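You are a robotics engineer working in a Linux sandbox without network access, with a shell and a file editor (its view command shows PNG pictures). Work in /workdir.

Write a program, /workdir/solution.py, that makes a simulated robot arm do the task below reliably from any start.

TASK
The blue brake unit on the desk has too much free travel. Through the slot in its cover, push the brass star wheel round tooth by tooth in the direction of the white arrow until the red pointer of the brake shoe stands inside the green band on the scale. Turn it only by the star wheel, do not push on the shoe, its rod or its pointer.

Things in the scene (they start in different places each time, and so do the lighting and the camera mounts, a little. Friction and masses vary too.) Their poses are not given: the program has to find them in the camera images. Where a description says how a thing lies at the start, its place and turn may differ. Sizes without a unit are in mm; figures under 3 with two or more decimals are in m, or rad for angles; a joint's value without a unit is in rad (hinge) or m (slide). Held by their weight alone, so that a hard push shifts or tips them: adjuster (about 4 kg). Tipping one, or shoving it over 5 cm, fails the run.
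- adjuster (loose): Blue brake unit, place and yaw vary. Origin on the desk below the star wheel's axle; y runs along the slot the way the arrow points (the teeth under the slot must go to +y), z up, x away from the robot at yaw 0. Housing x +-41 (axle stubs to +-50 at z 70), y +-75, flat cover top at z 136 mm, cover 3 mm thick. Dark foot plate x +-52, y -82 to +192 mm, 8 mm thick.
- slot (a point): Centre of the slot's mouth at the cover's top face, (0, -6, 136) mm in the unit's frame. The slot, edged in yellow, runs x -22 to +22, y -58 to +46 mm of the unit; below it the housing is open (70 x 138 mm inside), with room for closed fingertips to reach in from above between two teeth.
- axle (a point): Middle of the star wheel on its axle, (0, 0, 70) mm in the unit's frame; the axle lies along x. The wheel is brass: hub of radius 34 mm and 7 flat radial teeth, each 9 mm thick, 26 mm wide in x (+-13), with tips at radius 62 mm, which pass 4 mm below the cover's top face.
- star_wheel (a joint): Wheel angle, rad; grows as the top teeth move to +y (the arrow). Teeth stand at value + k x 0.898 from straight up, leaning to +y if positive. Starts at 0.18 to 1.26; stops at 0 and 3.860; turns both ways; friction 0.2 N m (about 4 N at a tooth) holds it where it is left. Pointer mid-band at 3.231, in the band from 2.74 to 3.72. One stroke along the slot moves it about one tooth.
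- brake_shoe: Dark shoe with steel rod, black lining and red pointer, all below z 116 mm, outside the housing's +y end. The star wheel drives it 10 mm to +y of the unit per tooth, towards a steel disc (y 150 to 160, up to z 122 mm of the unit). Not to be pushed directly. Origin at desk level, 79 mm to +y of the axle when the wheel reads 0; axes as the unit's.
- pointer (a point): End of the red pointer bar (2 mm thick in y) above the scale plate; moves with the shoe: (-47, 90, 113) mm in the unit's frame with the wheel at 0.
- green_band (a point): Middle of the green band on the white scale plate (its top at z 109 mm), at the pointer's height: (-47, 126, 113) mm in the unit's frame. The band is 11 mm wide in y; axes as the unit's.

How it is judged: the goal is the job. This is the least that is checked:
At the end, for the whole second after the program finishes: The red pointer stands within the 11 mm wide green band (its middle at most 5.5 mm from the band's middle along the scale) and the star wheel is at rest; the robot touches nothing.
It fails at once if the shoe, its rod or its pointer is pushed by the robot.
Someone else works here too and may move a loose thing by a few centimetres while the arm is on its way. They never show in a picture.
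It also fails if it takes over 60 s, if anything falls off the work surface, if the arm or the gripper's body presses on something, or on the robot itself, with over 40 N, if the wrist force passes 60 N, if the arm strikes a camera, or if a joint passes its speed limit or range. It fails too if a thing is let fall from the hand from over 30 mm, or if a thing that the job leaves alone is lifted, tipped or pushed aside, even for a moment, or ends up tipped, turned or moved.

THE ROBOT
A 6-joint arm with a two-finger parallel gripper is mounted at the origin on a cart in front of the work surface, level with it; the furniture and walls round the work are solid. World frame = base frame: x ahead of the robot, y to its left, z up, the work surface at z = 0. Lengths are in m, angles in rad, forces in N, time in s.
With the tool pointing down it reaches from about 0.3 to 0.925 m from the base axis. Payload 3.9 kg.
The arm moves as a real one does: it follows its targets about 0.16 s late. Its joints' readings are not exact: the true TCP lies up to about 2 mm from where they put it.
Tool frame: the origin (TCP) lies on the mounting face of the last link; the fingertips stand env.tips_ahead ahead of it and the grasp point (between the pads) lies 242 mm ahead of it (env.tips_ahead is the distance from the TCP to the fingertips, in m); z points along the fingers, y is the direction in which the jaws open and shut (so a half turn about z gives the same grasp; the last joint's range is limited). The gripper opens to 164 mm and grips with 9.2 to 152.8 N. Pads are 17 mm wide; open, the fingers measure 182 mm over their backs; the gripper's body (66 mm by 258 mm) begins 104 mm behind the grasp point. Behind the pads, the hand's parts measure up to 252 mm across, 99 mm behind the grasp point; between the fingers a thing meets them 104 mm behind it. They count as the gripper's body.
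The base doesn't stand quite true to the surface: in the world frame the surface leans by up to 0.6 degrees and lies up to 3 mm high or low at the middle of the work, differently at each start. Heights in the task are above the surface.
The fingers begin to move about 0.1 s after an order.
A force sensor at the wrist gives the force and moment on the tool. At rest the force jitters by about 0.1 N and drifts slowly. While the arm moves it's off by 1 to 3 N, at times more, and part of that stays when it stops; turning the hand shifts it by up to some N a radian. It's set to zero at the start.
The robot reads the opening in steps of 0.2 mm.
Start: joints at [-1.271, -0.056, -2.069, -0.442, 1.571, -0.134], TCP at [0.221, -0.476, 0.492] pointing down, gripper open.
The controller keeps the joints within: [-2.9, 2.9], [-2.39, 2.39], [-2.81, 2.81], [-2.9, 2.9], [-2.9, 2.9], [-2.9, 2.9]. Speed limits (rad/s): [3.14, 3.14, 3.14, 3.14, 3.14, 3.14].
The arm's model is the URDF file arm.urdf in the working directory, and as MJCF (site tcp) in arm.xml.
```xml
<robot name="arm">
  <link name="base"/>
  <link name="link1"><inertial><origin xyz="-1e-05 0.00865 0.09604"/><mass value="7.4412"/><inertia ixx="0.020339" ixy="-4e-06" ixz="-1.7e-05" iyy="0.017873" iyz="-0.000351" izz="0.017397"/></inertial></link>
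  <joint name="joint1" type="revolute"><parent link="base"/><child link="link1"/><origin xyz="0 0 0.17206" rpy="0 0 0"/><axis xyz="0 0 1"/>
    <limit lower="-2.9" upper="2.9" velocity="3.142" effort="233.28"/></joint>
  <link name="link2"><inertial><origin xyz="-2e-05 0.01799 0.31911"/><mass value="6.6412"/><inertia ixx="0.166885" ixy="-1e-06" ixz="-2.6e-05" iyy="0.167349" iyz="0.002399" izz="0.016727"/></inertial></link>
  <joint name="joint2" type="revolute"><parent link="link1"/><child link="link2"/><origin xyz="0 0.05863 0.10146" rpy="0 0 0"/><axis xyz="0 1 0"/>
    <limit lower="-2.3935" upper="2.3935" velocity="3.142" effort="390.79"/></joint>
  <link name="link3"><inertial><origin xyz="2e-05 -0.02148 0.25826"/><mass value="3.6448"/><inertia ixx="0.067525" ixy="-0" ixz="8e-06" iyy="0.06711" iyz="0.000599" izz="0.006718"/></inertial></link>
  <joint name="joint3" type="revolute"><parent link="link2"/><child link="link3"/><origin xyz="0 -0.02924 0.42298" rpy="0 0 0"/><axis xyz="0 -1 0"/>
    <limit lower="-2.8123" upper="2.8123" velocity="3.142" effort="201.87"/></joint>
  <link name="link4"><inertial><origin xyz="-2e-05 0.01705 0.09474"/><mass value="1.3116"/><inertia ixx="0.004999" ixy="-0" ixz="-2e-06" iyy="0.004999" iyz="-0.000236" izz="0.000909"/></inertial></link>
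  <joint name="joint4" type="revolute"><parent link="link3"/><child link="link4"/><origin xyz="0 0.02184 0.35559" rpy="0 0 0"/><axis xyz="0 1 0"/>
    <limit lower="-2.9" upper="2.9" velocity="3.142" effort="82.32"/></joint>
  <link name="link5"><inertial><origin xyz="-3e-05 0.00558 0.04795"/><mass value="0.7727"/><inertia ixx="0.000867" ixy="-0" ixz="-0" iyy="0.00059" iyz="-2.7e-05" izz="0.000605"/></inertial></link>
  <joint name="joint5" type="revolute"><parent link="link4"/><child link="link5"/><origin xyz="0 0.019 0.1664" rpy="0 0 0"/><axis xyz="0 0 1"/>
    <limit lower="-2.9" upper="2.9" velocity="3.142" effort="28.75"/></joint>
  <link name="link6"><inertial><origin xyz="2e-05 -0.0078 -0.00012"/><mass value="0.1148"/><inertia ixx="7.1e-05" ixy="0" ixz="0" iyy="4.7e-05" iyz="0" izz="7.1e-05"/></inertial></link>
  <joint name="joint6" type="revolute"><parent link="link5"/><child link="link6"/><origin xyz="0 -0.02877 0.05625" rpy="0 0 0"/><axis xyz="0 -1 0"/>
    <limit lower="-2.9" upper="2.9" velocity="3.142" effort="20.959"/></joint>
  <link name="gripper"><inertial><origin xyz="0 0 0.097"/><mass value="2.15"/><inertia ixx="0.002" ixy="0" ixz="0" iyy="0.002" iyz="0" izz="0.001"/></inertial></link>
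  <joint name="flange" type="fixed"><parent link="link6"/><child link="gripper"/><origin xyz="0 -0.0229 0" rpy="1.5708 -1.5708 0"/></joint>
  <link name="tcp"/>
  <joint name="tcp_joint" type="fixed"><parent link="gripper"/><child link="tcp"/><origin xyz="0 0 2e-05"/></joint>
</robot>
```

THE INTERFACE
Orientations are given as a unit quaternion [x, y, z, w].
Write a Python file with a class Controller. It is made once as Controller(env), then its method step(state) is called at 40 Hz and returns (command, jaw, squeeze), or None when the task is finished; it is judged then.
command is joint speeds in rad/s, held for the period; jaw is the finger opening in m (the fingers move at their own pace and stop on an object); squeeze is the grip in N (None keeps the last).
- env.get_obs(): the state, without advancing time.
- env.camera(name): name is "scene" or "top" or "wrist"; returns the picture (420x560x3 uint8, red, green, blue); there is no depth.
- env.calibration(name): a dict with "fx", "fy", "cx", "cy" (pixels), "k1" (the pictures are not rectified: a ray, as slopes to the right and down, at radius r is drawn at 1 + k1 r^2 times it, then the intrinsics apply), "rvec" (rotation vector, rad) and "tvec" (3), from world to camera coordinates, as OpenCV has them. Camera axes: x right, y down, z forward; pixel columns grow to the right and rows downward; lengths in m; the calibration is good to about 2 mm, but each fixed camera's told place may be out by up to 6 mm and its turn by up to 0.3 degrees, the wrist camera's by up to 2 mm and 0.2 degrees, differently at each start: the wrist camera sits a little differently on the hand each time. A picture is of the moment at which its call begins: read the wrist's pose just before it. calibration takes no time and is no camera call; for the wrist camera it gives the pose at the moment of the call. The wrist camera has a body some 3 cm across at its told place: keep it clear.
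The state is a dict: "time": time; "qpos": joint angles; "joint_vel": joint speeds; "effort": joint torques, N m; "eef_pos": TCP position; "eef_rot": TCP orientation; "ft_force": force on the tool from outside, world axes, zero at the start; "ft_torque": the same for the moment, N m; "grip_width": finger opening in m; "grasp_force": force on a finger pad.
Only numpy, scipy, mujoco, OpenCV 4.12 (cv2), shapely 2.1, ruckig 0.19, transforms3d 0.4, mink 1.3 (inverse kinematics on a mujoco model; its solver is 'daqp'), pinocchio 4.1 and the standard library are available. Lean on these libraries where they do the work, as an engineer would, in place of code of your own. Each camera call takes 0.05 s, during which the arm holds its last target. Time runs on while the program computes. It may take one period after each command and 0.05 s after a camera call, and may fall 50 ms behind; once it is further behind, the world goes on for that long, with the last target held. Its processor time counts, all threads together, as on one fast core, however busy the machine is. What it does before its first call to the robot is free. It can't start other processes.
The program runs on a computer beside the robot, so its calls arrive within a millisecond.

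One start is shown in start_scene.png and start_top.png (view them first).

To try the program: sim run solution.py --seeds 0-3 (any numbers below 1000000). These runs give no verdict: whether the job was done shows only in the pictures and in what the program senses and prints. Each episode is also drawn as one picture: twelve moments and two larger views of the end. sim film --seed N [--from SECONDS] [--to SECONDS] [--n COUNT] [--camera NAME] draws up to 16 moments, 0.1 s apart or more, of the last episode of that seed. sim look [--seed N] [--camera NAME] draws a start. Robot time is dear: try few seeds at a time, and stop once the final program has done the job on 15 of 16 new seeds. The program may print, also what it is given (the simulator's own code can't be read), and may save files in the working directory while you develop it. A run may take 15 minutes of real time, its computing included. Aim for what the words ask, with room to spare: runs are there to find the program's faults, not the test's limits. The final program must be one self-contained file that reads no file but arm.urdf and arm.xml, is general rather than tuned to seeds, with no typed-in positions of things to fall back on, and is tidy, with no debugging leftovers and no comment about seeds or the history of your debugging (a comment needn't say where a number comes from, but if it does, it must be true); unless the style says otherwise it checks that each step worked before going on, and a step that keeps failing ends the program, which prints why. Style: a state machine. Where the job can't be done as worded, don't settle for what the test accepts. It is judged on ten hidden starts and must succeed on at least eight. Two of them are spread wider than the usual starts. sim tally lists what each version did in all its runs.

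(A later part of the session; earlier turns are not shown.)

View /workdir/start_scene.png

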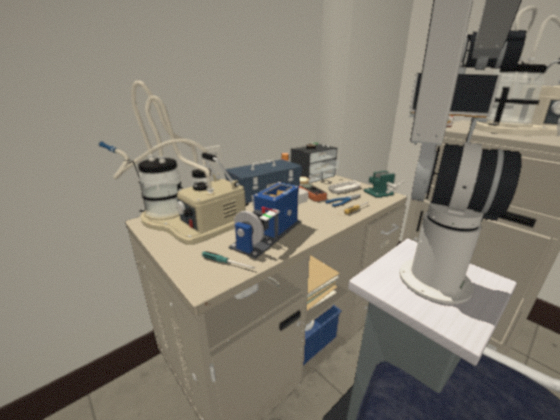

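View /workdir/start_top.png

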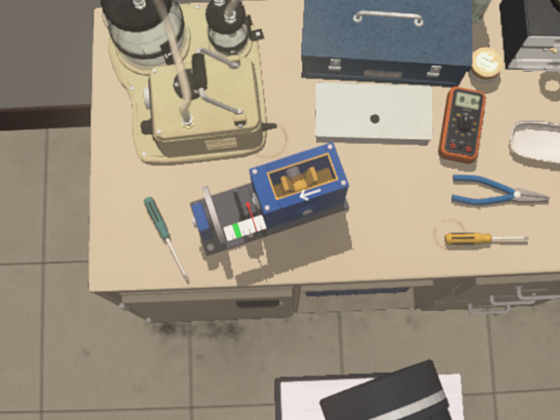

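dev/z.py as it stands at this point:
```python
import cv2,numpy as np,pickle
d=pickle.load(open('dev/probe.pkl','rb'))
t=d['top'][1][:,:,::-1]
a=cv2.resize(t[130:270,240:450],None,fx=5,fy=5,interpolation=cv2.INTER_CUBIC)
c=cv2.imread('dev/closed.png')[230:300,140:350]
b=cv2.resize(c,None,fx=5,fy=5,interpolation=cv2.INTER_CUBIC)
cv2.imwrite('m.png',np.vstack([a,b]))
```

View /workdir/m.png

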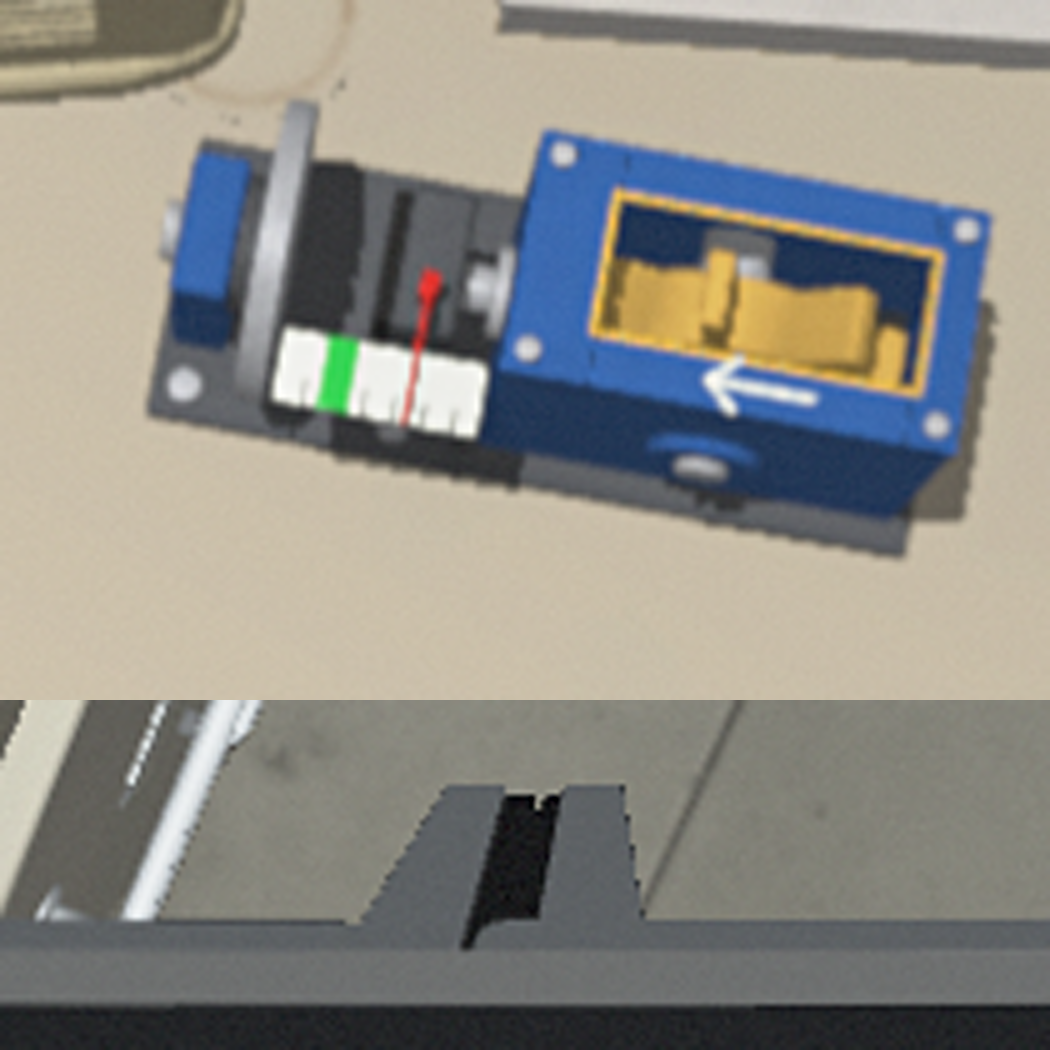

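```bash
cd /workdir; cat > dev/base.py <<'E'
import os
import cv2, mink, mujoco
import numpy as np
from ruckig import InputParameter, Ruckig, Synchronization, Trajectory
from scipy.spatial.transform import Rotation
cv2.setNumThreads(1)
DT=0.025
COVER_Z=0.136
def rot_z(a):
    return Rotation.from_euler("z",a).as_matrix()
class View:
    def __init__(self,cal,image):
        self.image=image
        self.R=Rotation.from_rotvec(np.array(cal["rvec"])).as_matrix(); self.t=np.array(cal["tvec"],float)
        self.f=np.array([cal["fx"],cal["fy"]]); self.c=np.array([cal["cx"],cal["cy"]]); self.k1=cal["k1"]
        self.origin=-self.R.T@self.t
    def project(self,p):
        p=p@self.R.T+self.t
        s=p[...,:2]/p[...,2:]
        return s*(1+self.k1*(s*s).sum(-1,keepdims=True))*self.f+self.c
    def on_plane(self,px,z):
        d=(np.asarray(px,float)-self.c)/self.f; s=d
        for _ in range(6): s=d/(1+self.k1*(s*s).sum(-1,keepdims=True))
        ray=np.concatenate([s,np.ones_like(s[...,:1])],-1)@self.R
        return self.origin+ray*(z-self.origin[2])/ray[...,2:]
def masks(image):
    h,s,v=cv2.split(cv2.cvtColor(image,cv2.COLOR_RGB2HSV))
    blue=(h>98)&(h<125)&(s>130)&(v>35)
    yellow=(h>12)&(h<35)&(s>120)&(v>70)
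    green=(h>50)&(h<78)&(s>120)&(v>70)
    return blue,yellow,green
def coarse(view):
    blue,yellow,green=masks(view.image)
    pts=lambda m,z:view.on_plane(np.argwhere(m)[:,::-1],z)[:,:2]
    B,Y=pts(blue,COVER_Z),pts(yellow,COVER_Z)
    n,lab,st,cen=cv2.connectedComponentsWithStats(green.astype(np.uint8))
    best=(0,None)
    for i in range(1,n):
        if st[i,4]<15: continue
        g=view.on_plane(cen[i],0.109)[:2]
        for yaw in np.arange(-np.pi,np.pi,0.03):
            R=rot_z(yaw)[:2,:2]; o=g-R@[-0.04,0.126]
            b=np.abs((B-o)@R); y=np.abs((Y-o)@R-[0,-0.006])
            sc=((b[:,0]<.041)&(b[:,1]<.075)).sum()+3*((y[:,0]<.025)&(y[:,1]<.055)).sum()
            if sc>best[0]: best=(sc,np.r_[o,0,yaw])
    return best
class Arm:
    def __init__(self):
        self.model=mujoco.MjModel.from_xml_path("/workdir/arm.xml")
        self.cfg=mink.Configuration(self.model)
        self.task=mink.FrameTask("tcp","site",1.0,1.0)
    def ik(self,pos,yaw,seed,n):
        R=rot_z(yaw)@np.diag([1.,-1,-1])
        self.cfg.update(seed)
        self.task.set_target(mink.SE3.from_rotation_and_translation(mink.SO3.from_matrix(R),np.array(pos)))
        for _ in range(n):
            v=mink.solve_ik(self.cfg,[self.task],1.0,"daqp",damping=1e-6 if n<5 else 1e-2)
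            self.cfg.integrate_inplace(v,1.0)
        return self.cfg.q
def traj(a,b,v,acc):
    n=len(a); i=InputParameter(n); i.current_position=list(a); i.target_position=list(b)
    i.max_velocity=list(v); i.max_acceleration=list(acc); i.max_jerk=[8*x for x in acc]; i.synchronization=Synchronization.Phase
    t=Trajectory(n); Ruckig(n).calculate(i,t)
    return [np.array(t.at_time(min(k*DT,t.duration))[0]) for k in range(1,int(t.duration/DT)+2)]
E
cat dev/base.py > dev/p2.py; cat >> dev/p2.py <<'E'
import pickle,time
np.set_printoptions(precision=4,suppress=True)
class Controller:
    def __init__(s,env):
        s.env=env; s.arm=Arm(); s.g=s.run(); s.st=env.get_obs(); s.q=s.st['qpos'].copy()
    def go(s,q):
        for p in traj(s.q,q,[1.0]*6,[2.0]*6):
            v=(p-s.q)/DT; s.q=p; yield v
        for k in range(24):
            yield np.zeros(6)
            if k%4==3: print(' ',s.st['time'],(s.st['qpos']-s.q)*1e3,s.st['ft_force'])
    def run(s):
        d=[]
        cal=s.env.calibration('top'); im=s.env.camera('top'); d.append((cal,im,None))
        t=time.process_time(); sc,p=coarse(View(cal,im)); print(sc,p,time.process_time()-t)
        for off in ([-.06,.02,.20],[-.06,0.0,.176],[-.0,-.02,.16]):
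            pos=p[:3]+rot_z(p[3])@np.array(off)+[0,0,.2536]
            q=s.arm.ik(pos,p[3],s.q,60); print(q)
            yield from s.go(q)
            cal=s.env.calibration('wrist'); im=s.env.camera('wrist'); d.append((cal,im,s.st)); print(s.st['eef_pos']-pos)
        for c in ('top','scene'):
            d.append((s.env.calibration(c),s.env.camera(c),None))
        pickle.dump(d,open('/workdir/dev/d_%d.pkl'%(abs(p[0])*1e5),'wb'))
    def step(s,st):
        s.st=st
        v=next(s.g,None)
        return None if v is None else (v,0.0,40)
E
sim run dev/p2.py --seeds 1-2; ls dev
```

```text
seed 1: ran (6.92 s)
  peaks (forces smoothed over 0.04 s; joint_speed as a share of its limit): {'wrist_N': 2.36, 'joint_speed': 0.32}
  printed:
    5951 [0.4401 0.1608 0.     0.3684] 0.07999571000000005
    [ 0.2238 -0.3184 -2.3875 -0.4983  1.5708 -0.1446]
      2.275 [-5.0264  0.6368  1.9274  0.1351  0.0228  0.3135] [1.0584 5.1285 0.2603]
      2.375 [-1.7191  0.0507  1.1838 -0.177   0.009   0.2009] [ 0.7827  4.7583 -0.0532]
      2.475 [-0.7981 -0.1271  0.8815 -0.2979 -0.0185  0.1181] [ 0.8503  4.4694 -0.1751]
      2.575 [-0.5127 -0.2038  0.7866 -0.3453  0.0056  0.0808] [ 0.7631  4.6545 -0.142 ]
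      2.675 [-0.3453 -0.2607  0.7264 -0.3526  0.0216  0.0314] [ 0.8662  4.5708 -0.229 ]
      2.775 [-0.2169 -0.2956  0.6654 -0.388   0.0205  0.0192] [ 0.6077  4.5866 -0.1566]
    [ 0.0001 -0.0001  0.0006]
    [ 0.1748 -0.2743 -2.4404 -0.5953  1.5708 -0.1936]
      3.525 [ 1.774  -1.8511  2.5063  3.3947  0.0218  1.9331] [ 0.7687  4.4086 -0.3677]
      3.625 [ 0.5022 -0.8537  1.3129  0.733  -0.0172  0.5839] [ 1.281   4.5378 -0.3718]
      3.725 [ 0.2013 -0.5565  0.9164 -0.07    0.0069  0.178 ] [ 1.2386  4.6883 -0.3211]
      3.825 [ 0.0943 -0.4826  0.774  -0.3146 -0.0026  0.0548] [ 1.0986  4.7394 -0.4277]
      3.925 [ 0.0371 -0.462   0.6963 -0.4264  0.0176 -0.0189] [ 1.065   4.6389 -0.2186]
      4.025 [ 0.0926 -0.3523  0.6646 -0.4277  0.0447  0.0077] [ 0.7899  4.6371 -0.252 ]
    [0.0001 0.0001 0.0006]
    [ 0.1574 -0.0701 -2.3449 -0.704   1.5708 -0.211 ]
      4.975 [ 0.2402 -3.9268 -1.6747  1.7287  0.0081  0.3415] [1.057  3.8621 0.0556]
      5.075 [ 0.1034 -1.6187 -0.2685  0.2529  0.0097  0.0837] [0.7698 4.2756 0.0311]
      5.175 [ 0.0774 -0.9653  0.219  -0.1719  0.0056  0.0097] [0.7747 4.2758 0.2961]
      5.275 [ 0.0562 -0.689   0.451  -0.3504  0.0274 -0.0068] [1.0047 4.4268 0.4188]
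      5.375 [ 0.0733 -0.5537  0.5304 -0.3794  0.0069 -0.0175] [0.7759 4.3303 0.1216]
      5.475 [ 0.0335 -0.4766  0.5574 -0.3581  0.0002 -0.0111] [0.6528 4.4085 0.2722]
    [0.0001 0.     0.0006]
seed 2: ran (6.62 s)
  peaks (forces smoothed over 0.04 s; joint_speed as a share of its limit): {'wrist_N': 2.37, 'joint_speed': 0.32}; upsets: ['adjuster was moved 19 mm at 3.0 s']
  printed:
    5365 [ 0.4604  0.0348  0.     -0.1116] 0.08800181799999995
    [-0.022  -0.3214 -2.3892 -0.497   1.5708  0.0896]
      2.025 [-5.2791  0.8884  2.1596  0.2035 -0.0064 -1.2037] [-0.193   1.8693 -0.1888]
      2.125 [-1.8298  0.1518  1.2122 -0.1259  0.014  -0.48  ] [-0.1917  0.9032 -0.1294]
      2.225 [-0.8844 -0.0906  0.9403 -0.3067  0.0224 -0.1691] [-0.1886  0.7912  0.0061]
      2.325 [-0.5645 -0.2021  0.7757 -0.3805  0.0185 -0.1197] [-0.1882  0.6852  0.0649]
      2.425 [-0.3771 -0.2455  0.6985 -0.4044  0.0108 -0.0634] [-0.1058  0.9518  0.0881]
      2.525 [-0.238  -0.2937  0.6823 -0.3983 -0.0135 -0.0414] [-0.2142  0.7665 -0.0425]
    [ 0.0001 -0.0001  0.0006]
    [-0.072  -0.2918 -2.4509 -0.5883  1.5708  0.0396]
      3.25 [ 2.2269 -1.6383  3.2488  3.9147 -0.0072  2.5269] [-0.0434  0.3906 -0.1477]
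      3.35 [ 0.6036 -0.7828  1.4983  0.8707 -0.0002  0.8145] [0.4013 0.5066 0.2973]
      3.45 [ 0.1649 -0.5382  0.9592 -0.0549  0.0177  0.2288] [0.143  0.7618 0.144 ]
      3.55 [ 0.0718 -0.4618  0.779  -0.3667  0.0067  0.0763] [0.4098 0.6801 0.2938]
      3.65 [ 0.0436 -0.4076  0.7145 -0.4205  0.0382  0.0221] [0.3408 0.6675 0.2098]
      3.75 [ 0.0197 -0.3582  0.6307 -0.4345  0.0071 -0.0225] [0.2207 0.7808 0.4481]
    [ 0.0001 -0.      0.0006]
    [-0.1212 -0.0983 -2.3694 -0.7003  1.5708 -0.0096]
      4.675 [ 0.9032 -4.2687 -1.7041  2.1323 -0.0098  1.1059] [0.3884 0.5836 0.2237]
      4.775 [ 0.2599 -1.6815 -0.2788  0.3894 -0.0206  0.2976] [ 0.7103  0.8023 -0.1738]
      4.875 [ 0.1533 -0.9521  0.2209 -0.1659  0.042   0.0814] [0.4363 0.7129 0.0086]
      4.975 [ 0.1084 -0.7133  0.4231 -0.3391  0.0194  0.0085] [ 0.1711  0.7694 -0.0989]
      5.075 [ 0.0746 -0.559   0.5029 -0.416  -0.0224  0.0234] [0.2616 0.9824 0.0163]
      5.175 [ 0.0366 -0.4856  0.548  -0.4263  0.0265 -0.0455] [ 0.2191  1.0313 -0.037 ]
    [0.0001 0.     0.0006]
seed 1 drawn, picture: /workdir/pics/film_3_1.png
seed 2 drawn, picture: /workdir/pics/film_3_2.png
2 run
base.py
closed.png
d_44013.pkl
d_46044.pkl
p2.py
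probe.pkl
probe.py
z.py
```

```bash
cd /workdir; cat > dev/z.py <<'E'
import cv2,numpy as np,pickle,glob
rows=[]
for f in sorted(glob.glob('dev/d_*.pkl')):
    d=pickle.load(open(f,'rb'))
    rows.append(np.hstack([x[1][:,:,::-1] for x in d[1:4]]))
rows.append(np.hstack([d[0][1],d[4][1],d[5][1]])[:,:,::-1])
cv2.imwrite('m.png',np.vstack(rows))
E
python3 dev/z.py
```

View /workdir/m.png

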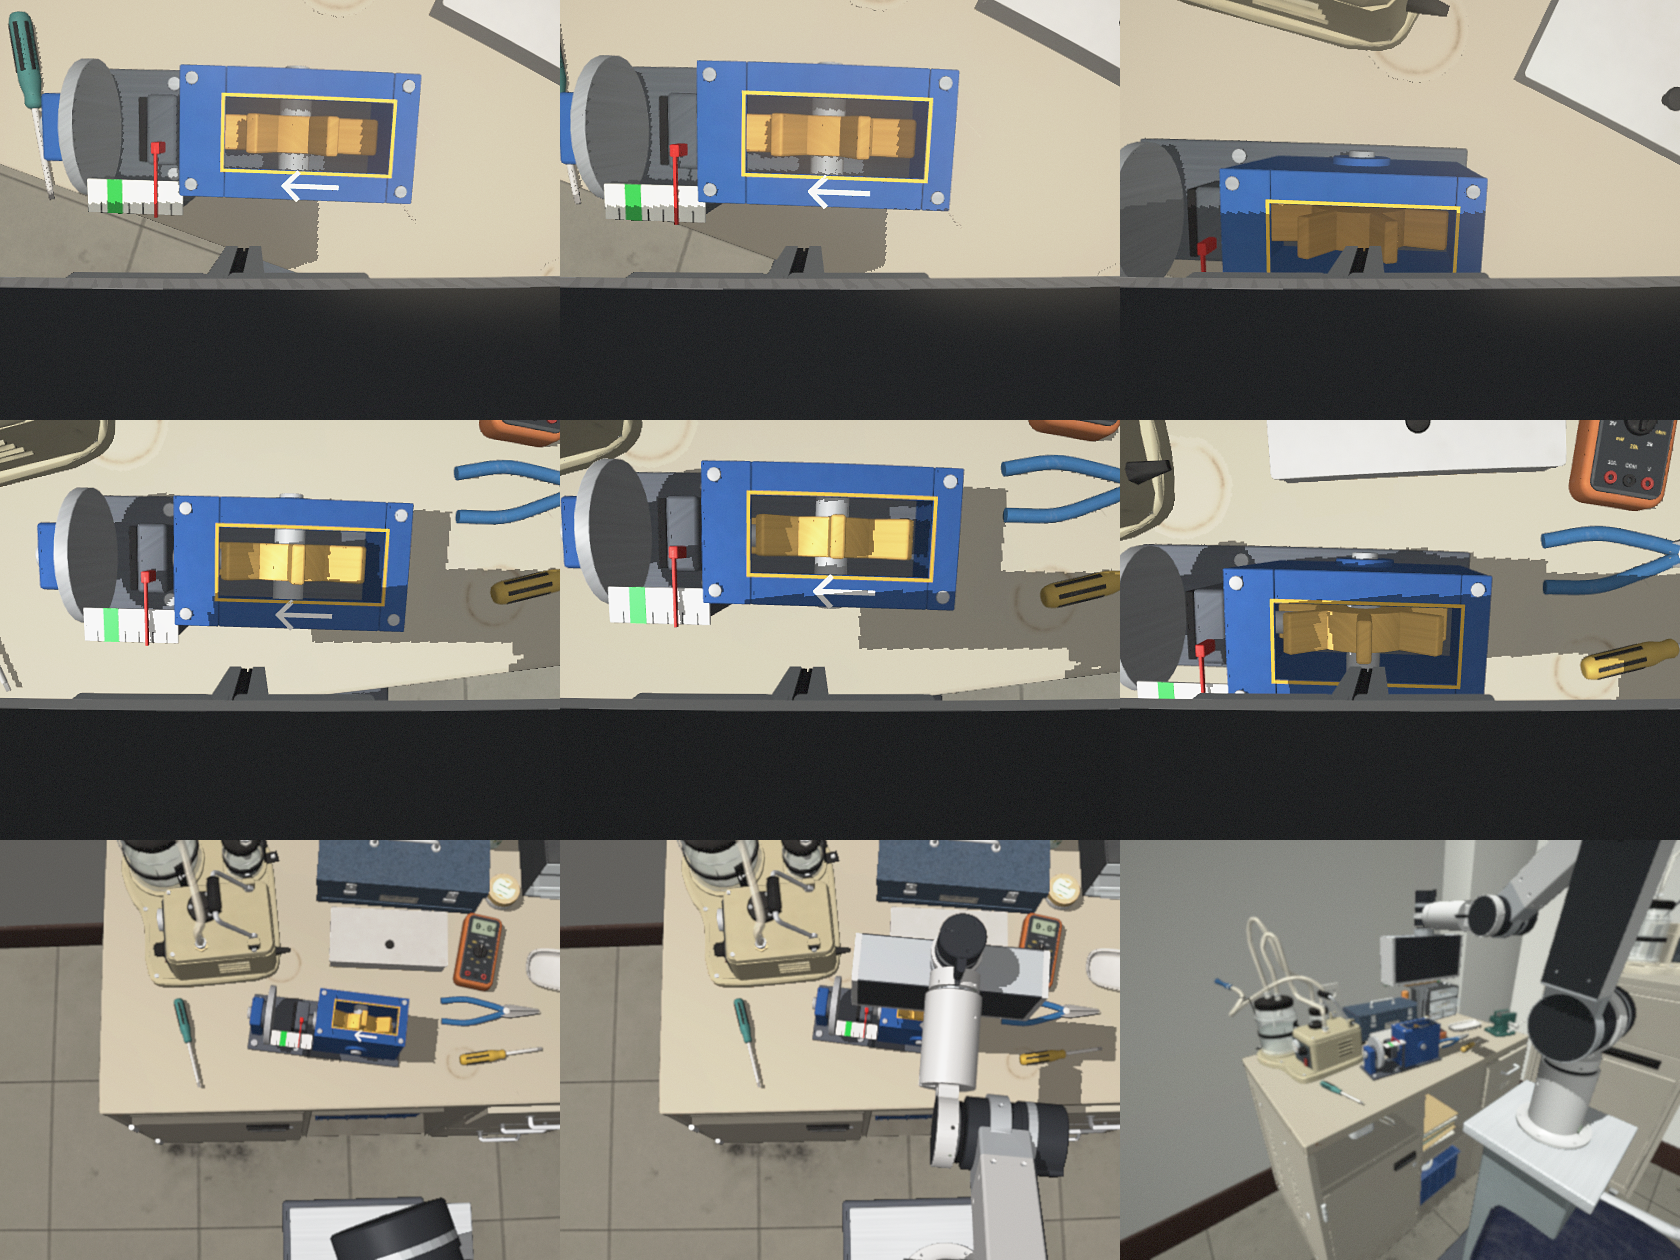

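```bash
cd /workdir; cat > solution.py <<'E'
"""Adjust the brake unit: push its star wheel round until the pointer is in the green band.

The top camera finds the unit. After that every stroke is one round of the state machine:

    INSPECT -> ALIGN -> CONFIRM -> INSERT -> PUSH -> WITHDRAW -> HOVER -> INSPECT

INSPECT measures the unit's pose and reads the pointer with the wrist camera. The pointer
gives the wheel's angle and so the place of each tooth. The closed fingertips go down into a
gap between two teeth and push along the slot. Every move is watched by the force sensor.
Lengths are in m, angles in rad, forces in N.
"""
from dataclasses import dataclass
from enum import Enum, auto

import cv2
import mink
import mujoco
import numpy as np
from ruckig import InputParameter, Ruckig, Synchronization, Trajectory
from scipy.optimize import least_squares
from scipy.spatial.transform import Rotation
from shapely import affinity, box

cv2.setNumThreads(1)

# The brake unit, in its own frame.
COVER_Z = 0.136
COVER_HALF = np.array([0.041, 0.075])
SLOT_CENTRE = np.array([0.0, -0.006])
SLOT_HALF = np.array([0.022, 0.052])
RIM_HALF = SLOT_HALF + 0.0025           # outer edge of the yellow edging
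AXLE_Z = 0.070
TOOTH_RADIUS = 0.062
TOOTH_HALF_THICKNESS = 0.0045
TOOTH_HALF_WIDTH = 0.013
PITCH = 2 * np.pi / 7
TRAVEL_PER_RAD = 0.010 / PITCH
MID_BAND_ANGLE = 3.231
SCALE_Z = 0.109
POINTER_Z = 0.113
BAND_Y = 0.126
BAND_WIDTH = 0.011

# The strokes. A tooth's lean is its angle from straight up, positive towards +y.
FINGERS_HALF_THICKNESS = 0.009          # closed fingertips, along the slot
PUSH_HEIGHT = 0.044                     # fingertips above the axle, 10 mm clear of the hub
MIN_LEAN = np.radians(-16)              # further back, the fingers don't fit behind the tooth
MAX_LEAN = np.radians(40)               # further on, the fingers would slip off its tip
ENTRY_Z = COVER_Z + 0.012
HOVER_Z = COVER_Z + 0.055
HOVER_SETBACK = 0.065                   # puts the wrist camera, not the fingers, over the slot
HOVER_Y = 0.025
POINTER_TOLERANCE = 0.002

# Motion and supervision.
DT = 0.025
FREE_SPEED, INSERT_SPEED, PUSH_SPEED, LIFT_SPEED = 0.20, 0.02, 0.035, 0.08
FREE_FORCE, INSERT_FORCE, PUSH_FORCE = 20.0, 6.0, 15.0
SETTLE_TIME = 0.4
SQUEEZE = 30.0
MAX_SETBACKS = 5
LAST_STROKE_TIME = 50.0


def rot_z(angle):
    return Rotation.from_euler("z", angle).as_matrix()


def wrap(angle, period=2 * np.pi):
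    return (angle + period / 2) % period - period / 2


def grid(xs, ys, z):
    """Points of a level grid, with x along the rows' index and y along the columns'."""
    x, y = np.meshgrid(xs, ys, indexing="ij")
    return np.stack([x, y, np.full_like(x, z)], axis=-1)


@dataclass
class Pose:
    """Place and yaw of the unit in the world."""
    origin: np.ndarray
    yaw: float

    def to_world(self, points):
        return np.asarray(points) @ rot_z(self.yaw).T + self.origin

    def to_local(self, points):
        return (np.asarray(points) - self.origin) @ rot_z(self.yaw)


# ---------------------------------------------------------------------------------- vision

class View:
    """One picture with the calibration that belongs to it."""

    def __init__(self, calibration, image):
        self.image = image.astype(np.float32)
        self.rotation = Rotation.from_rotvec(np.array(calibration["rvec"])).as_matrix()
        self.shift = np.array(calibration["tvec"], float)
        self.focal = np.array([calibration["fx"], calibration["fy"]])
        self.centre = np.array([calibration["cx"], calibration["cy"]])
        self.k1 = calibration["k1"]
        self.position = -self.rotation.T @ self.shift

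    def colours(self, points):
        """Red, green and blue seen at a 2-D array of world points; black outside the picture."""
        local = points @ self.rotation.T + self.shift
        slope = local[..., :2] / local[..., 2:]
        slope *= 1 + self.k1 * (slope ** 2).sum(axis=-1, keepdims=True)
        pixels = (slope * self.focal + self.centre).astype(np.float32)
        return cv2.split(cv2.remap(self.image, pixels, None, cv2.INTER_LINEAR))

    def slide_to_height(self, points, z):
        """Move world points along their lines of sight to the height z."""
        rays = points - self.position
        return self.position + rays * (z - self.position[2]) / rays[..., 2:]

    def footprint(self, z):
        """Centre and half size of a square at the height z that holds the picture."""
        centre = self.slide_to_height(self.position + self.rotation[2], z)
        distance = np.linalg.norm(centre - self.position)
        return centre[:2], 1.1 * distance * np.max(self.centre / self.focal)


def cover_template(yaw, cell):
    """Blueness of the cover seen from above: blue plate, yellow rim, brass wheel."""
    ticks = cell * np.arange(-round(0.09 / cell), round(0.09 / cell) + 1)
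    local = (grid(ticks, ticks, 0.0) @ rot_z(yaw))[..., :2]

    def inside(centre, half):
        return np.all(np.abs(local - centre) < half, axis=-1)

    template = np.zeros(local.shape[:2], np.float32)
    template[inside(0.0, COVER_HALF)] = 1.0
    template[inside(SLOT_CENTRE, RIM_HALF)] = -0.6
    template[inside(SLOT_CENTRE, SLOT_HALF)] = 0.3
    template[inside(0.0, [TOOTH_HALF_WIDTH, 0.045])] = -0.8
    return template


def match_cover(view, centre, reach, yaws, cell):
    """Poses at which the picture looks like the cover, one for each yaw, best first."""
    ticks = np.arange(-reach, reach, cell)
    points = grid(centre[0] + ticks, centre[1] + ticks, COVER_Z)
    red, _, blue = view.colours(points)
    blueness = (blue - red) / (blue + red + 30)
    matches = []
    for yaw in yaws:
        template = cover_template(yaw, cell)
        scores = cv2.matchTemplate(blueness, template, cv2.TM_CCOEFF_NORMED)
        _, score, _, (column, row) = cv2.minMaxLoc(scores)
        if score > 0.35:
            half = len(template) // 2
            matches.append((score, Pose(points[row + half, column + half] * [1, 1, 0], yaw)))
    return [pose for _, pose in sorted(matches, key=lambda match: -match[0])]


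def greenness(red, green, blue):
    return (green - np.maximum(red, blue)) / (green + 20)


def find_unit(view):
    """Rough pose of the unit anywhere in a picture; the green band tells its ends apart."""
    centre, reach = view.footprint(COVER_Z)
    near_band = grid(np.arange(-0.065, -0.02, 0.001), BAND_Y + np.arange(-0.025, 0.025, 0.001), SCALE_Z)
    for pose in match_cover(view, centre, reach, np.radians(np.arange(-180, 180, 5)), 0.004):
        if np.count_nonzero(greenness(*view.colours(pose.to_world(near_band))) > 0.25) > 60:
            return pose
    return None


def rim_samples():
    """Points along the rim's outer edge in the unit's frame, their outward normals and sides."""
    points, normals, sides = [], [], []
    for side, (axis, sign) in enumerate([(0, -1), (0, 1), (1, -1), (1, 1)]):
        normal, along = sign * np.eye(3)[axis], np.eye(3)[1 - axis]
        middle = np.append(SLOT_CENTRE, COVER_Z) + normal * RIM_HALF[axis]
        length = SLOT_HALF[1 - axis]
        for offset in np.arange(-length, length, 0.001 + 0.001 * (axis == 0)):
            points.append(middle + offset * along)
            normals.append(normal)
            sides.append(side)
    return np.array(points), np.array(normals), np.array(sides)


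RIM_POINTS, RIM_NORMALS, RIM_SIDES = rim_samples()


def rim_edges(view, pose, search):
    """World points where yellow turns to blue near each rim sample, and which were found."""
    step, span = 0.0001, 8
    offsets = np.arange(-search - span * step, search + span * step, step)
    profiles = pose.to_world(RIM_POINTS[:, None] + offsets[:, None] * RIM_NORMALS[:, None])
    red, _, blue = view.colours(profiles)
    warmth = red - blue
    inner, outer = warmth[:, :-2 * span], warmth[:, 2 * span:]
    contrast = np.where((inner > 8) & (outer < -8), inner - outer, 0.0)
    rows, peak = np.arange(len(contrast)), contrast.argmax(axis=1)
    near_peak = np.abs(np.arange(contrast.shape[1]) - peak[:, None]) <= 2 * span
    weights = np.maximum(contrast - 0.7 * contrast[rows, peak, None], 0) * near_peak + 1e-9
    edges = (profiles[:, span:-span] * weights[..., None]).sum(axis=1) / weights.sum(axis=1)[:, None]
    return edges, contrast[rows, peak] > 35


def fit_rim(view, pose, fit_height):
    """Refine a pose on the yellow rim; None if too little of the rim agrees with the result."""
    def posed(p):
        return Pose(pose.origin + [p[0], p[1], p[3] if fit_height else 0.0], pose.yaw + p[2])

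    def misfit(p, edges, chosen):
        trial = posed(p)
        local = trial.to_local(view.slide_to_height(edges[chosen], trial.origin[2] + COVER_Z))
        return ((local - RIM_POINTS[chosen]) * RIM_NORMALS[chosen]).sum(axis=1) * 1000

    p = np.zeros(4 if fit_height else 3)
    for search in (0.007, 0.003, 0.0015):
        edges, found = rim_edges(view, posed(p), search)
        if found.sum() < 30:
            return None
        p = least_squares(misfit, p, args=(edges, found), loss="soft_l1", f_scale=0.3, x_scale=0.001).x
    agreeing = RIM_SIDES[found][np.abs(misfit(p, edges, found)) < 0.7]
    sides_seen = np.count_nonzero(np.bincount(agreeing, minlength=4) >= 10)
    return posed(p) if sides_seen >= (4 if fit_height else 3) else None


def read_pointer(view, pose):
    """How far the pointer stands to +y of the band's middle; None if either isn't seen."""
    ys = np.arange(0.083, 0.142, 0.0001)
    xs = np.arange(-0.044, -0.034, 0.0005)
    red, green, blue = view.colours(pose.to_world(grid(xs, ys, POINTER_Z)))
    redness = np.median((red - np.maximum(green, blue)) / (red + 20), axis=0)
    band = np.median(greenness(*view.colours(pose.to_world(grid(xs, ys, SCALE_Z)))), axis=0)
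    if redness.max() < 0.2 or band.max() < 0.2:
        return None
    pointer_ys, band_ys = ys[redness > 0.5 * redness.max()], ys[band > 0.5 * band.max()]
    band_middle = (band_ys[0] + band_ys[-1]) / 2
    if np.ptp(pointer_ys) > 0.005 or abs(band_middle - BAND_Y) > 0.003:
        return None
    return pointer_ys.mean() - band_middle


# --------------------------------------------------------------------------- stroke planning

@dataclass
class Stroke:
    """Where the fingertips go down and where they stop (y of the unit), and the turn it gives."""
    entry_y: float
    end_y: float
    turn: float


def tooth_extent(lean, height):
    """Least and greatest y of the part of a tooth that stands over `height` above the axle."""
    upright = box(-TOOTH_HALF_THICKNESS, 0, TOOTH_HALF_THICKNESS, TOOTH_RADIUS)
    tooth = affinity.rotate(upright, -lean, origin=(0, 0), use_radians=True)
    part = tooth.intersection(box(-1, height, 1, 1))
    return (-np.inf, -np.inf) if part.is_empty else part.bounds[::2]


def plan_stroke(wheel_angle):
    """Enter the middle of the gap behind the rearmost reachable tooth and push that tooth."""
    lean = (wheel_angle - MIN_LEAN) % PITCH + MIN_LEAN
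    end_lean = min(lean + MID_BAND_ANGLE - wheel_angle, MAX_LEAN)
    gap_front = tooth_extent(lean, PUSH_HEIGHT)[0]
    gap_rear = max(tooth_extent(lean - PITCH, PUSH_HEIGHT - 0.006)[1], SLOT_CENTRE[1] - SLOT_HALF[1])
    end_y = tooth_extent(end_lean, PUSH_HEIGHT)[0] - FINGERS_HALF_THICKNESS
    return Stroke((gap_front + gap_rear) / 2, end_y, end_lean - lean)


# ------------------------------------------------------------------------------------ motion

def timed_path(start, goal, speed, acceleration):
    """Jerk-limited straight path, one point for each control period."""
    task = InputParameter(len(start))
    task.current_position, task.target_position = list(start), list(goal)
    task.max_velocity, task.max_acceleration = list(speed), list(acceleration)
    task.max_jerk = [8 * a for a in acceleration]
    task.synchronization = Synchronization.Phase
    path = Trajectory(len(start))
    Ruckig(len(start)).calculate(task, path)
    times = np.arange(DT, path.duration + 2 * DT, DT)
    return [np.array(path.at_time(min(t, path.duration))[0]) for t in times]


class Arm:
    """Moves the downward-pointing hand. A hand pose is the fingertips' x, y, z and the yaw."""

    def __init__(self, tips_ahead, joints):
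        self.tips_ahead = tips_ahead
        self.configuration = mink.Configuration(mujoco.MjModel.from_xml_path("arm.xml"))
        self.task = mink.FrameTask("tcp", "site", position_cost=1.0, orientation_cost=1.0)
        self.target = np.array(joints)
        self.path = iter(())
        self.hold_ticks = 0

    def hand_pose(self, joints):
        self.configuration.update(joints)
        tcp = self.configuration.get_transform_frame_to_world("tcp", "site")
        axes = tcp.rotation().as_matrix()
        tips = tcp.translation() + self.tips_ahead * axes[:, 2]
        return np.append(tips, np.arctan2(axes[1, 0], axes[0, 0]))

    def solve(self, pose, iterations, damping):
        """Joint angles for a hand pose, starting from the present target."""
        rotation = mink.SO3.from_matrix(rot_z(pose[3]) @ np.diag([1.0, -1.0, -1.0]))
        self.task.set_target(mink.SE3.from_rotation_and_translation(rotation, pose[:3] + [0, 0, self.tips_ahead]))
        self.configuration.update(self.target)
        for _ in range(iterations):
            step = mink.solve_ik(self.configuration, [self.task], 1.0, "daqp", damping=damping)
            self.configuration.integrate_inplace(step, 1.0)
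        return self.configuration.q

    def swing_to(self, pose):
        """Start a long move in joint space; False if the pose is out of reach."""
        goal = self.solve(pose, 80, 1e-2)
        if np.linalg.norm(self.hand_pose(goal)[:3] - pose[:3]) > 0.002:
            return False
        self.follow(timed_path(self.target, goal, [1.0] * 6, [2.0] * 6), SETTLE_TIME)
        return True

    def move_through(self, joints, poses, speed, settle):
        """Start straight moves through hand poses, from where the given joint angles put the hand."""
        points = [self.hand_pose(joints)]
        for pose in poses:
            start = points[-1]
            goal = np.append(pose[:3], start[3] + wrap(pose[3] - start[3]))
            points += timed_path(start, goal, [speed] * 3 + [0.8], [0.6] * 3 + [2.0])
        self.follow((self.solve(point, 2, 1e-6) for point in points), settle)

    def follow(self, joint_path, settle):
        self.path = iter(joint_path)
        self.hold_ticks = round(settle / DT)

    def next_command(self):
        """Joint speeds for this period, or None once the move is over and has settled."""
        joints = next(self.path, None)
        if joints is None:
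            self.hold_ticks -= 1
            return np.zeros(6) if self.hold_ticks >= 0 else None
        speeds = np.clip((joints - self.target) / DT, -1.5, 1.5)
        self.target = self.target + speeds * DT
        return speeds


# ----------------------------------------------------------------------------- state machine

class State(Enum):
    FIND = auto()
    HOVER = auto()
    INSPECT = auto()
    ALIGN = auto()
    CONFIRM = auto()
    INSERT = auto()
    PUSH = auto()
    WITHDRAW = auto()
    DONE = auto()
    FAILED = auto()


class Controller:
    """A state's handler may start a move; the state it returns runs when that move is over."""

    def __init__(self, env):
        self.env = env
        self.obs = env.get_obs()
        self.arm = Arm(env.tips_ahead, self.obs["qpos"])
        self.handlers = {
            State.FIND: self.find, State.HOVER: self.hover, State.INSPECT: self.inspect,
            State.ALIGN: self.align, State.CONFIRM: self.confirm, State.INSERT: self.insert,
            State.PUSH: self.push, State.WITHDRAW: self.withdraw,
        }
        self.state = State.FIND
        self.unit = None
        self.hand_turn = 0.0            # hand's yaw relative to the unit's: none or half a turn
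        self.wheel_angle = None
        self.stroke = None
        self.expected_angle = None      # wheel angle that the last stroke should have left
        self.setbacks = 0
        self.force_zero = np.zeros(3)
        self.force_limit = np.inf

    def step(self, state):
        self.obs = state
        force = np.linalg.norm(state["ft_force"] - self.force_zero)
        if force > self.force_limit:
            self.state = self.blocked(force)
        command = self.arm.next_command()
        if command is None:
            if self.state in (State.DONE, State.FAILED):
                return None
            self.force_limit = np.inf
            self.state = self.handlers[self.state]()
            command = np.zeros(6)
        return command, 0.0, SQUEEZE

    # Helpers

    def look(self, camera):
        calibration = self.env.calibration(camera)
        return View(calibration, self.env.camera(camera))

    def hand_at(self, x, y, z):
        """Hand pose with the fingertips at a point of the unit and the jaws along the slot."""
        return np.append(self.unit.to_world([x, y, z]), self.unit.yaw + self.hand_turn)

    def hover_pose(self):
        return self.hand_at(-HOVER_SETBACK * np.cos(self.hand_turn), HOVER_Y, HOVER_Z)

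    def tips_in_unit(self):
        return self.unit.to_local(self.arm.hand_pose(self.obs["qpos"])[:3])

    def guard(self, limit):
        self.force_zero, self.force_limit = np.array(self.obs["ft_force"]), limit

    def move(self, poses, speed, force_limit, settle=SETTLE_TIME):
        self.arm.move_through(self.arm.target, poses, speed, settle)
        self.guard(force_limit)

    def fail(self, reason):
        print(f"Failed: {reason}.")
        return State.FAILED

    def setback(self, reason, next_state):
        self.setbacks += 1
        if self.setbacks > MAX_SETBACKS:
            return self.fail(f"too many setbacks, the last being that {reason}")
        print(f"{self.obs['time']:.1f} s: {reason}; trying again.")
        return next_state

    def blocked(self, force):
        """Drop the present move and rise straight up from where the hand really is."""
        self.force_limit = np.inf
        self.expected_angle = None
        clear = self.arm.hand_pose(self.obs["qpos"])
        clear[2] = max(clear[2] + 0.01, self.unit.origin[2] + HOVER_Z)
        self.arm.move_through(self.obs["qpos"], [clear], LIFT_SPEED, SETTLE_TIME)
        return self.setback(f"the hand met {force:.0f} N of resistance", State.HOVER)

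    # States

    def find(self):
        """Find the unit with the top camera and swing the hand over it."""
        self.unit = find_unit(self.look("top"))
        if self.unit is None:
            return self.setback("the top camera shows no brake unit", State.FIND)
        bearing = np.arctan2(self.unit.origin[1], self.unit.origin[0])
        self.hand_turn = 0.0 if abs(wrap(self.unit.yaw - bearing)) < 2.0 else np.pi
        if not self.arm.swing_to(self.hover_pose()):
            return self.fail("the brake unit is out of reach")
        self.guard(FREE_FORCE)
        return State.INSPECT

    def hover(self):
        self.move([self.hover_pose()], FREE_SPEED, FREE_FORCE)
        return State.INSPECT

    def inspect(self):
        """Measure the unit's pose, read the pointer and decide whether to push again."""
        view = self.look("wrist")
        yaws = self.unit.yaw + np.radians(np.arange(-30, 31, 3))
        matches = match_cover(view, self.unit.origin, 0.17, yaws, 0.0025)
        if not matches:
            return self.setback("the wrist camera shows no brake unit", State.HOVER)
        measured = fit_rim(view, matches[0], fit_height=True)
        if measured is None or abs(measured.origin[2]) > 0.012:
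            self.unit = matches[0]
            return self.setback("the slot's rim could not be measured", State.HOVER)
        self.unit = measured
        if np.linalg.norm(self.hover_pose()[:2] - self.arm.hand_pose(self.obs["qpos"])[:2]) > 0.015:
            return self.setback("the unit is not where it was", State.HOVER)
        offset = read_pointer(view, self.unit)
        if offset is None:
            return self.setback("the pointer could not be read", State.HOVER)

        self.wheel_angle = MID_BAND_ANGLE + offset / TRAVEL_PER_RAD
        print(f"{self.obs['time']:.1f} s: pointer {offset * 1000:+.1f} mm from mid-band, "
              f"wheel at {self.wheel_angle:.2f} rad.")
        if offset > BAND_WIDTH / 2:
            return self.fail("the pointer has passed the green band")
        if offset > -POINTER_TOLERANCE:
            print("Done: the pointer stands in the green band.")
            return State.DONE
        if self.obs["time"] > LAST_STROKE_TIME:
            return self.fail("there is no time for another stroke")
        expected, self.expected_angle = self.expected_angle, None
        if expected is not None and self.wheel_angle < expected - 0.25:
            return self.setback("the stroke turned the wheel too little", State.ALIGN)
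        return State.ALIGN

    def align(self):
        """Bring the fingertips just above the gap behind the next tooth."""
        self.stroke = plan_stroke(self.wheel_angle)
        self.move([self.hand_at(0, self.stroke.entry_y, ENTRY_Z)], FREE_SPEED, FREE_FORCE)
        return State.CONFIRM

    def confirm(self):
        """Last look before going in: the fingers are shut and still over the gap."""
        if self.obs["grip_width"] > 0.002:
            return self.setback("the fingers are not shut", State.HOVER)
        seen = fit_rim(self.look("wrist"), self.unit, fit_height=False)
        tips = self.arm.hand_pose(self.obs["qpos"])[:3]
        if seen is None or np.linalg.norm(seen.to_local(tips)[:2] - [0, self.stroke.entry_y]) > 0.003:
            return self.setback("the fingers are not over the gap", State.HOVER)
        return State.INSERT

    def insert(self):
        self.move([self.hand_at(0, self.stroke.entry_y, AXLE_Z + PUSH_HEIGHT)], INSERT_SPEED, INSERT_FORCE, 0.25)
        return State.PUSH

    def push(self):
        if abs(self.tips_in_unit()[2] - AXLE_Z - PUSH_HEIGHT) > 0.003:
            return self.setback("the fingers are not at pushing depth", State.WITHDRAW)
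        self.expected_angle = self.wheel_angle + self.stroke.turn
        self.move([self.hand_at(0, self.stroke.end_y, AXLE_Z + PUSH_HEIGHT)], PUSH_SPEED, PUSH_FORCE, 0.25)
        return State.WITHDRAW

    def withdraw(self):
        """Rise out of the slot, easing away from the tooth."""
        self.move([self.hand_at(0, self.tips_in_unit()[1] - 0.002, ENTRY_Z + 0.01)], LIFT_SPEED, FREE_FORCE, 0.1)
        return State.HOVER
E
cat > dev/off.py <<'E'
import sys,glob,pickle,time; sys.path.insert(0,'.')
import solution as S
from solution import *
np.set_printoptions(precision=4,suppress=True)
def proj(v,P):
    l=P@v.rotation.T+v.shift; s=l[...,:2]/l[...,2:]; s=s*(1+v.k1*(s**2).sum(-1,keepdims=True)); return s*v.focal+v.centre
def overlay(v,p,ang,K=3):
    im=cv2.resize(v.image.astype(np.uint8)[:,:,::-1],None,fx=K,fy=K,interpolation=cv2.INTER_CUBIC)
    def poly(P,c): cv2.polylines(im,[np.round((proj(v,p.to_world(np.array(P)))+.5)*K-.5).astype(np.int32)],True,c,1)
    r=lambda c,h:[[c[0]+a*h[0],c[1]+b*h[1],COVER_Z] for a,b in((1,1),(1,-1),(-1,-1),(-1,1))]
    poly(r([0,0],COVER_HALF),(0,0,255)); poly(r(SLOT_CENTRE,SLOT_HALF),(0,0,255))
    for k in range(7):
        a=wrap(ang+k*PITCH)
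        if abs(a)<1.1: poly([[x*.013,.062*np.sin(a)+t*.0045*np.cos(a),.07+.062*np.cos(a)-t*.0045*np.sin(a)] for x,t in((1,1),(1,-1),(-1,-1),(-1,1))],(255,0,0))
    return im[20*K:240*K,30*K:450*K]
if __name__=='__main__':
  out=[]
  for f in sorted(glob.glob('dev/d_*.pkl')):
    d=pickle.load(open(f,'rb'))
    t=time.process_time(); u=find_unit(View(*d[0][:2])); print(u,time.process_time()-t)
    for c,im,st in d[1:3]:
        v=View(c,im); t=time.process_time()
        m=match_cover(v,u.origin,.17,u.yaw+np.radians(np.arange(-30,31,3)),.0025)
        p=fit_rim(v,m[0],True); o=read_pointer(v,p); print(m[0],p,o,time.process_time()-t)
        # cover outline in this pose
        res=[]
        for ax,sg in((0,-1),(0,1),(1,-1),(1,1)):
            off=np.arange(-.003,.003,.00005); al=np.arange(.012,.025,.001)*(1 if ax else 2)
            G=grid(al,sg*(COVER_HALF[ax]+off),COVER_Z)
            if ax==0: G=G[...,[1,0,2]]*[1,-1,1]
            r,g,b=v.colours(p.to_world(G)); w=(b-r).mean(0); hi,lo=w[:20].mean(),w[-20:].mean()
            res.append(off[np.argmax(w<(hi+lo)/2)]*1e3)
        print('  outline',np.array(res))
    out.append(overlay(v,p,MID_BAND_ANGLE+o/TRAVEL_PER_RAD))
    print(' confirm',fit_rim(View(*d[3][:2]),p,False))
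  cv2.imwrite('m.png',np.vstack(out))
  for a in np.arange(.1,1.1,.1): print(round(a,1),plan_stroke(a))
E
python3 dev/off.py
```

View /workdir/m.png

```text
Pose(origin=array([0.441 , 0.1584, 0.    ]), yaw=np.float64(0.3490658503988659)) 0.165675998
Pose(origin=array([0.446 , 0.1534, 0.    ]), yaw=np.float64(0.3490658503988659)) Pose(origin=array([0.4457, 0.1534, 0.0009]), yaw=np.float64(0.3324613010222659)) -0.03020000000000088 0.17108725400000013
  outline [-0.35 -0.4  -0.7  -0.75]
Pose(origin=array([0.446 , 0.1534, 0.    ]), yaw=np.float64(0.3490658503988659)) Pose(origin=array([0.4455, 0.1532, 0.0006]), yaw=np.float64(0.33271902388939256)) -0.030250000000000873 0.16966265599999986
  outline [-0.35 -0.4  -0.6  -0.65]
 confirm Pose(origin=array([0.4457, 0.1526, 0.0006]), yaw=np.float64(0.332655387112675))
Pose(origin=array([0.4596, 0.0326, 0.    ]), yaw=np.float64(-0.17453292519943295)) 0.2559670080000003
Pose(origin=array([0.4571, 0.0301, 0.    ]), yaw=np.float64(-0.12217304763960306)) Pose(origin=array([ 0.4565,  0.0304, -0.001 ]), yaw=np.float64(-0.14121039138201097)) -0.02665000000000077 0.17378699300000022
  outline [-0.3  -0.45 -0.65 -0.45]
Pose(origin=array([0.4721, 0.0226, 0.    ]), yaw=np.float64(-0.12217304763960306)) Pose(origin=array([ 0.473 ,  0.0217, -0.0011]), yaw=np.float64(-0.14104701509872622)) -0.02675000000000076 0.16647642800000018
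  outline [-0.3  -0.45 -0.6  -0.35]
 confirm Pose(origin=array([ 0.4729,  0.0211, -0.0011]), yaw=np.float64(-0.14075528706389723))
0.1 Stroke(entry_y=-0.01630175242581796, end_y=0.022046050969805067, turn=np.float64(0.5981317007977318))
0.2 Stroke(entry_y=-0.010825907334207598, end_y=0.022046050969805067, turn=np.float64(0.4981317007977318))
0.3 Stroke(entry_y=-0.00575980263262377, end_y=0.022046050969805067, turn=np.float64(0.3981317007977318))
0.4 Stroke(entry_y=-0.0009014394291266851, end_y=0.022046050969805067, turn=np.float64(0.2981317007977317))
0.5 Stroke(entry_y=0.003915829597425525, end_y=0.022046050969805067, turn=np.float64(0.19813170079773185))
0.6 Stroke(entry_y=0.008850876559731184, end_y=0.022046050969805067, turn=np.float64(0.0981317007977317))
0.7 Stroke(entry_y=np.float64(-0.037291968021847914), end_y=0.022046050969805067, turn=np.float64(0.8957296018233869))
0.8 Stroke(entry_y=np.float64(-0.03426002648993616), end_y=0.022046050969805067, turn=np.float64(0.795729601823387))
0.9 Stroke(entry_y=-0.02230746134170414, end_y=0.022046050969805067, turn=np.float64(0.695729601823387))
1.0 Stroke(entry_y=-0.016163480920212338, end_y=0.022046050969805067, turn=np.float64(0.5957296018233871))
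```

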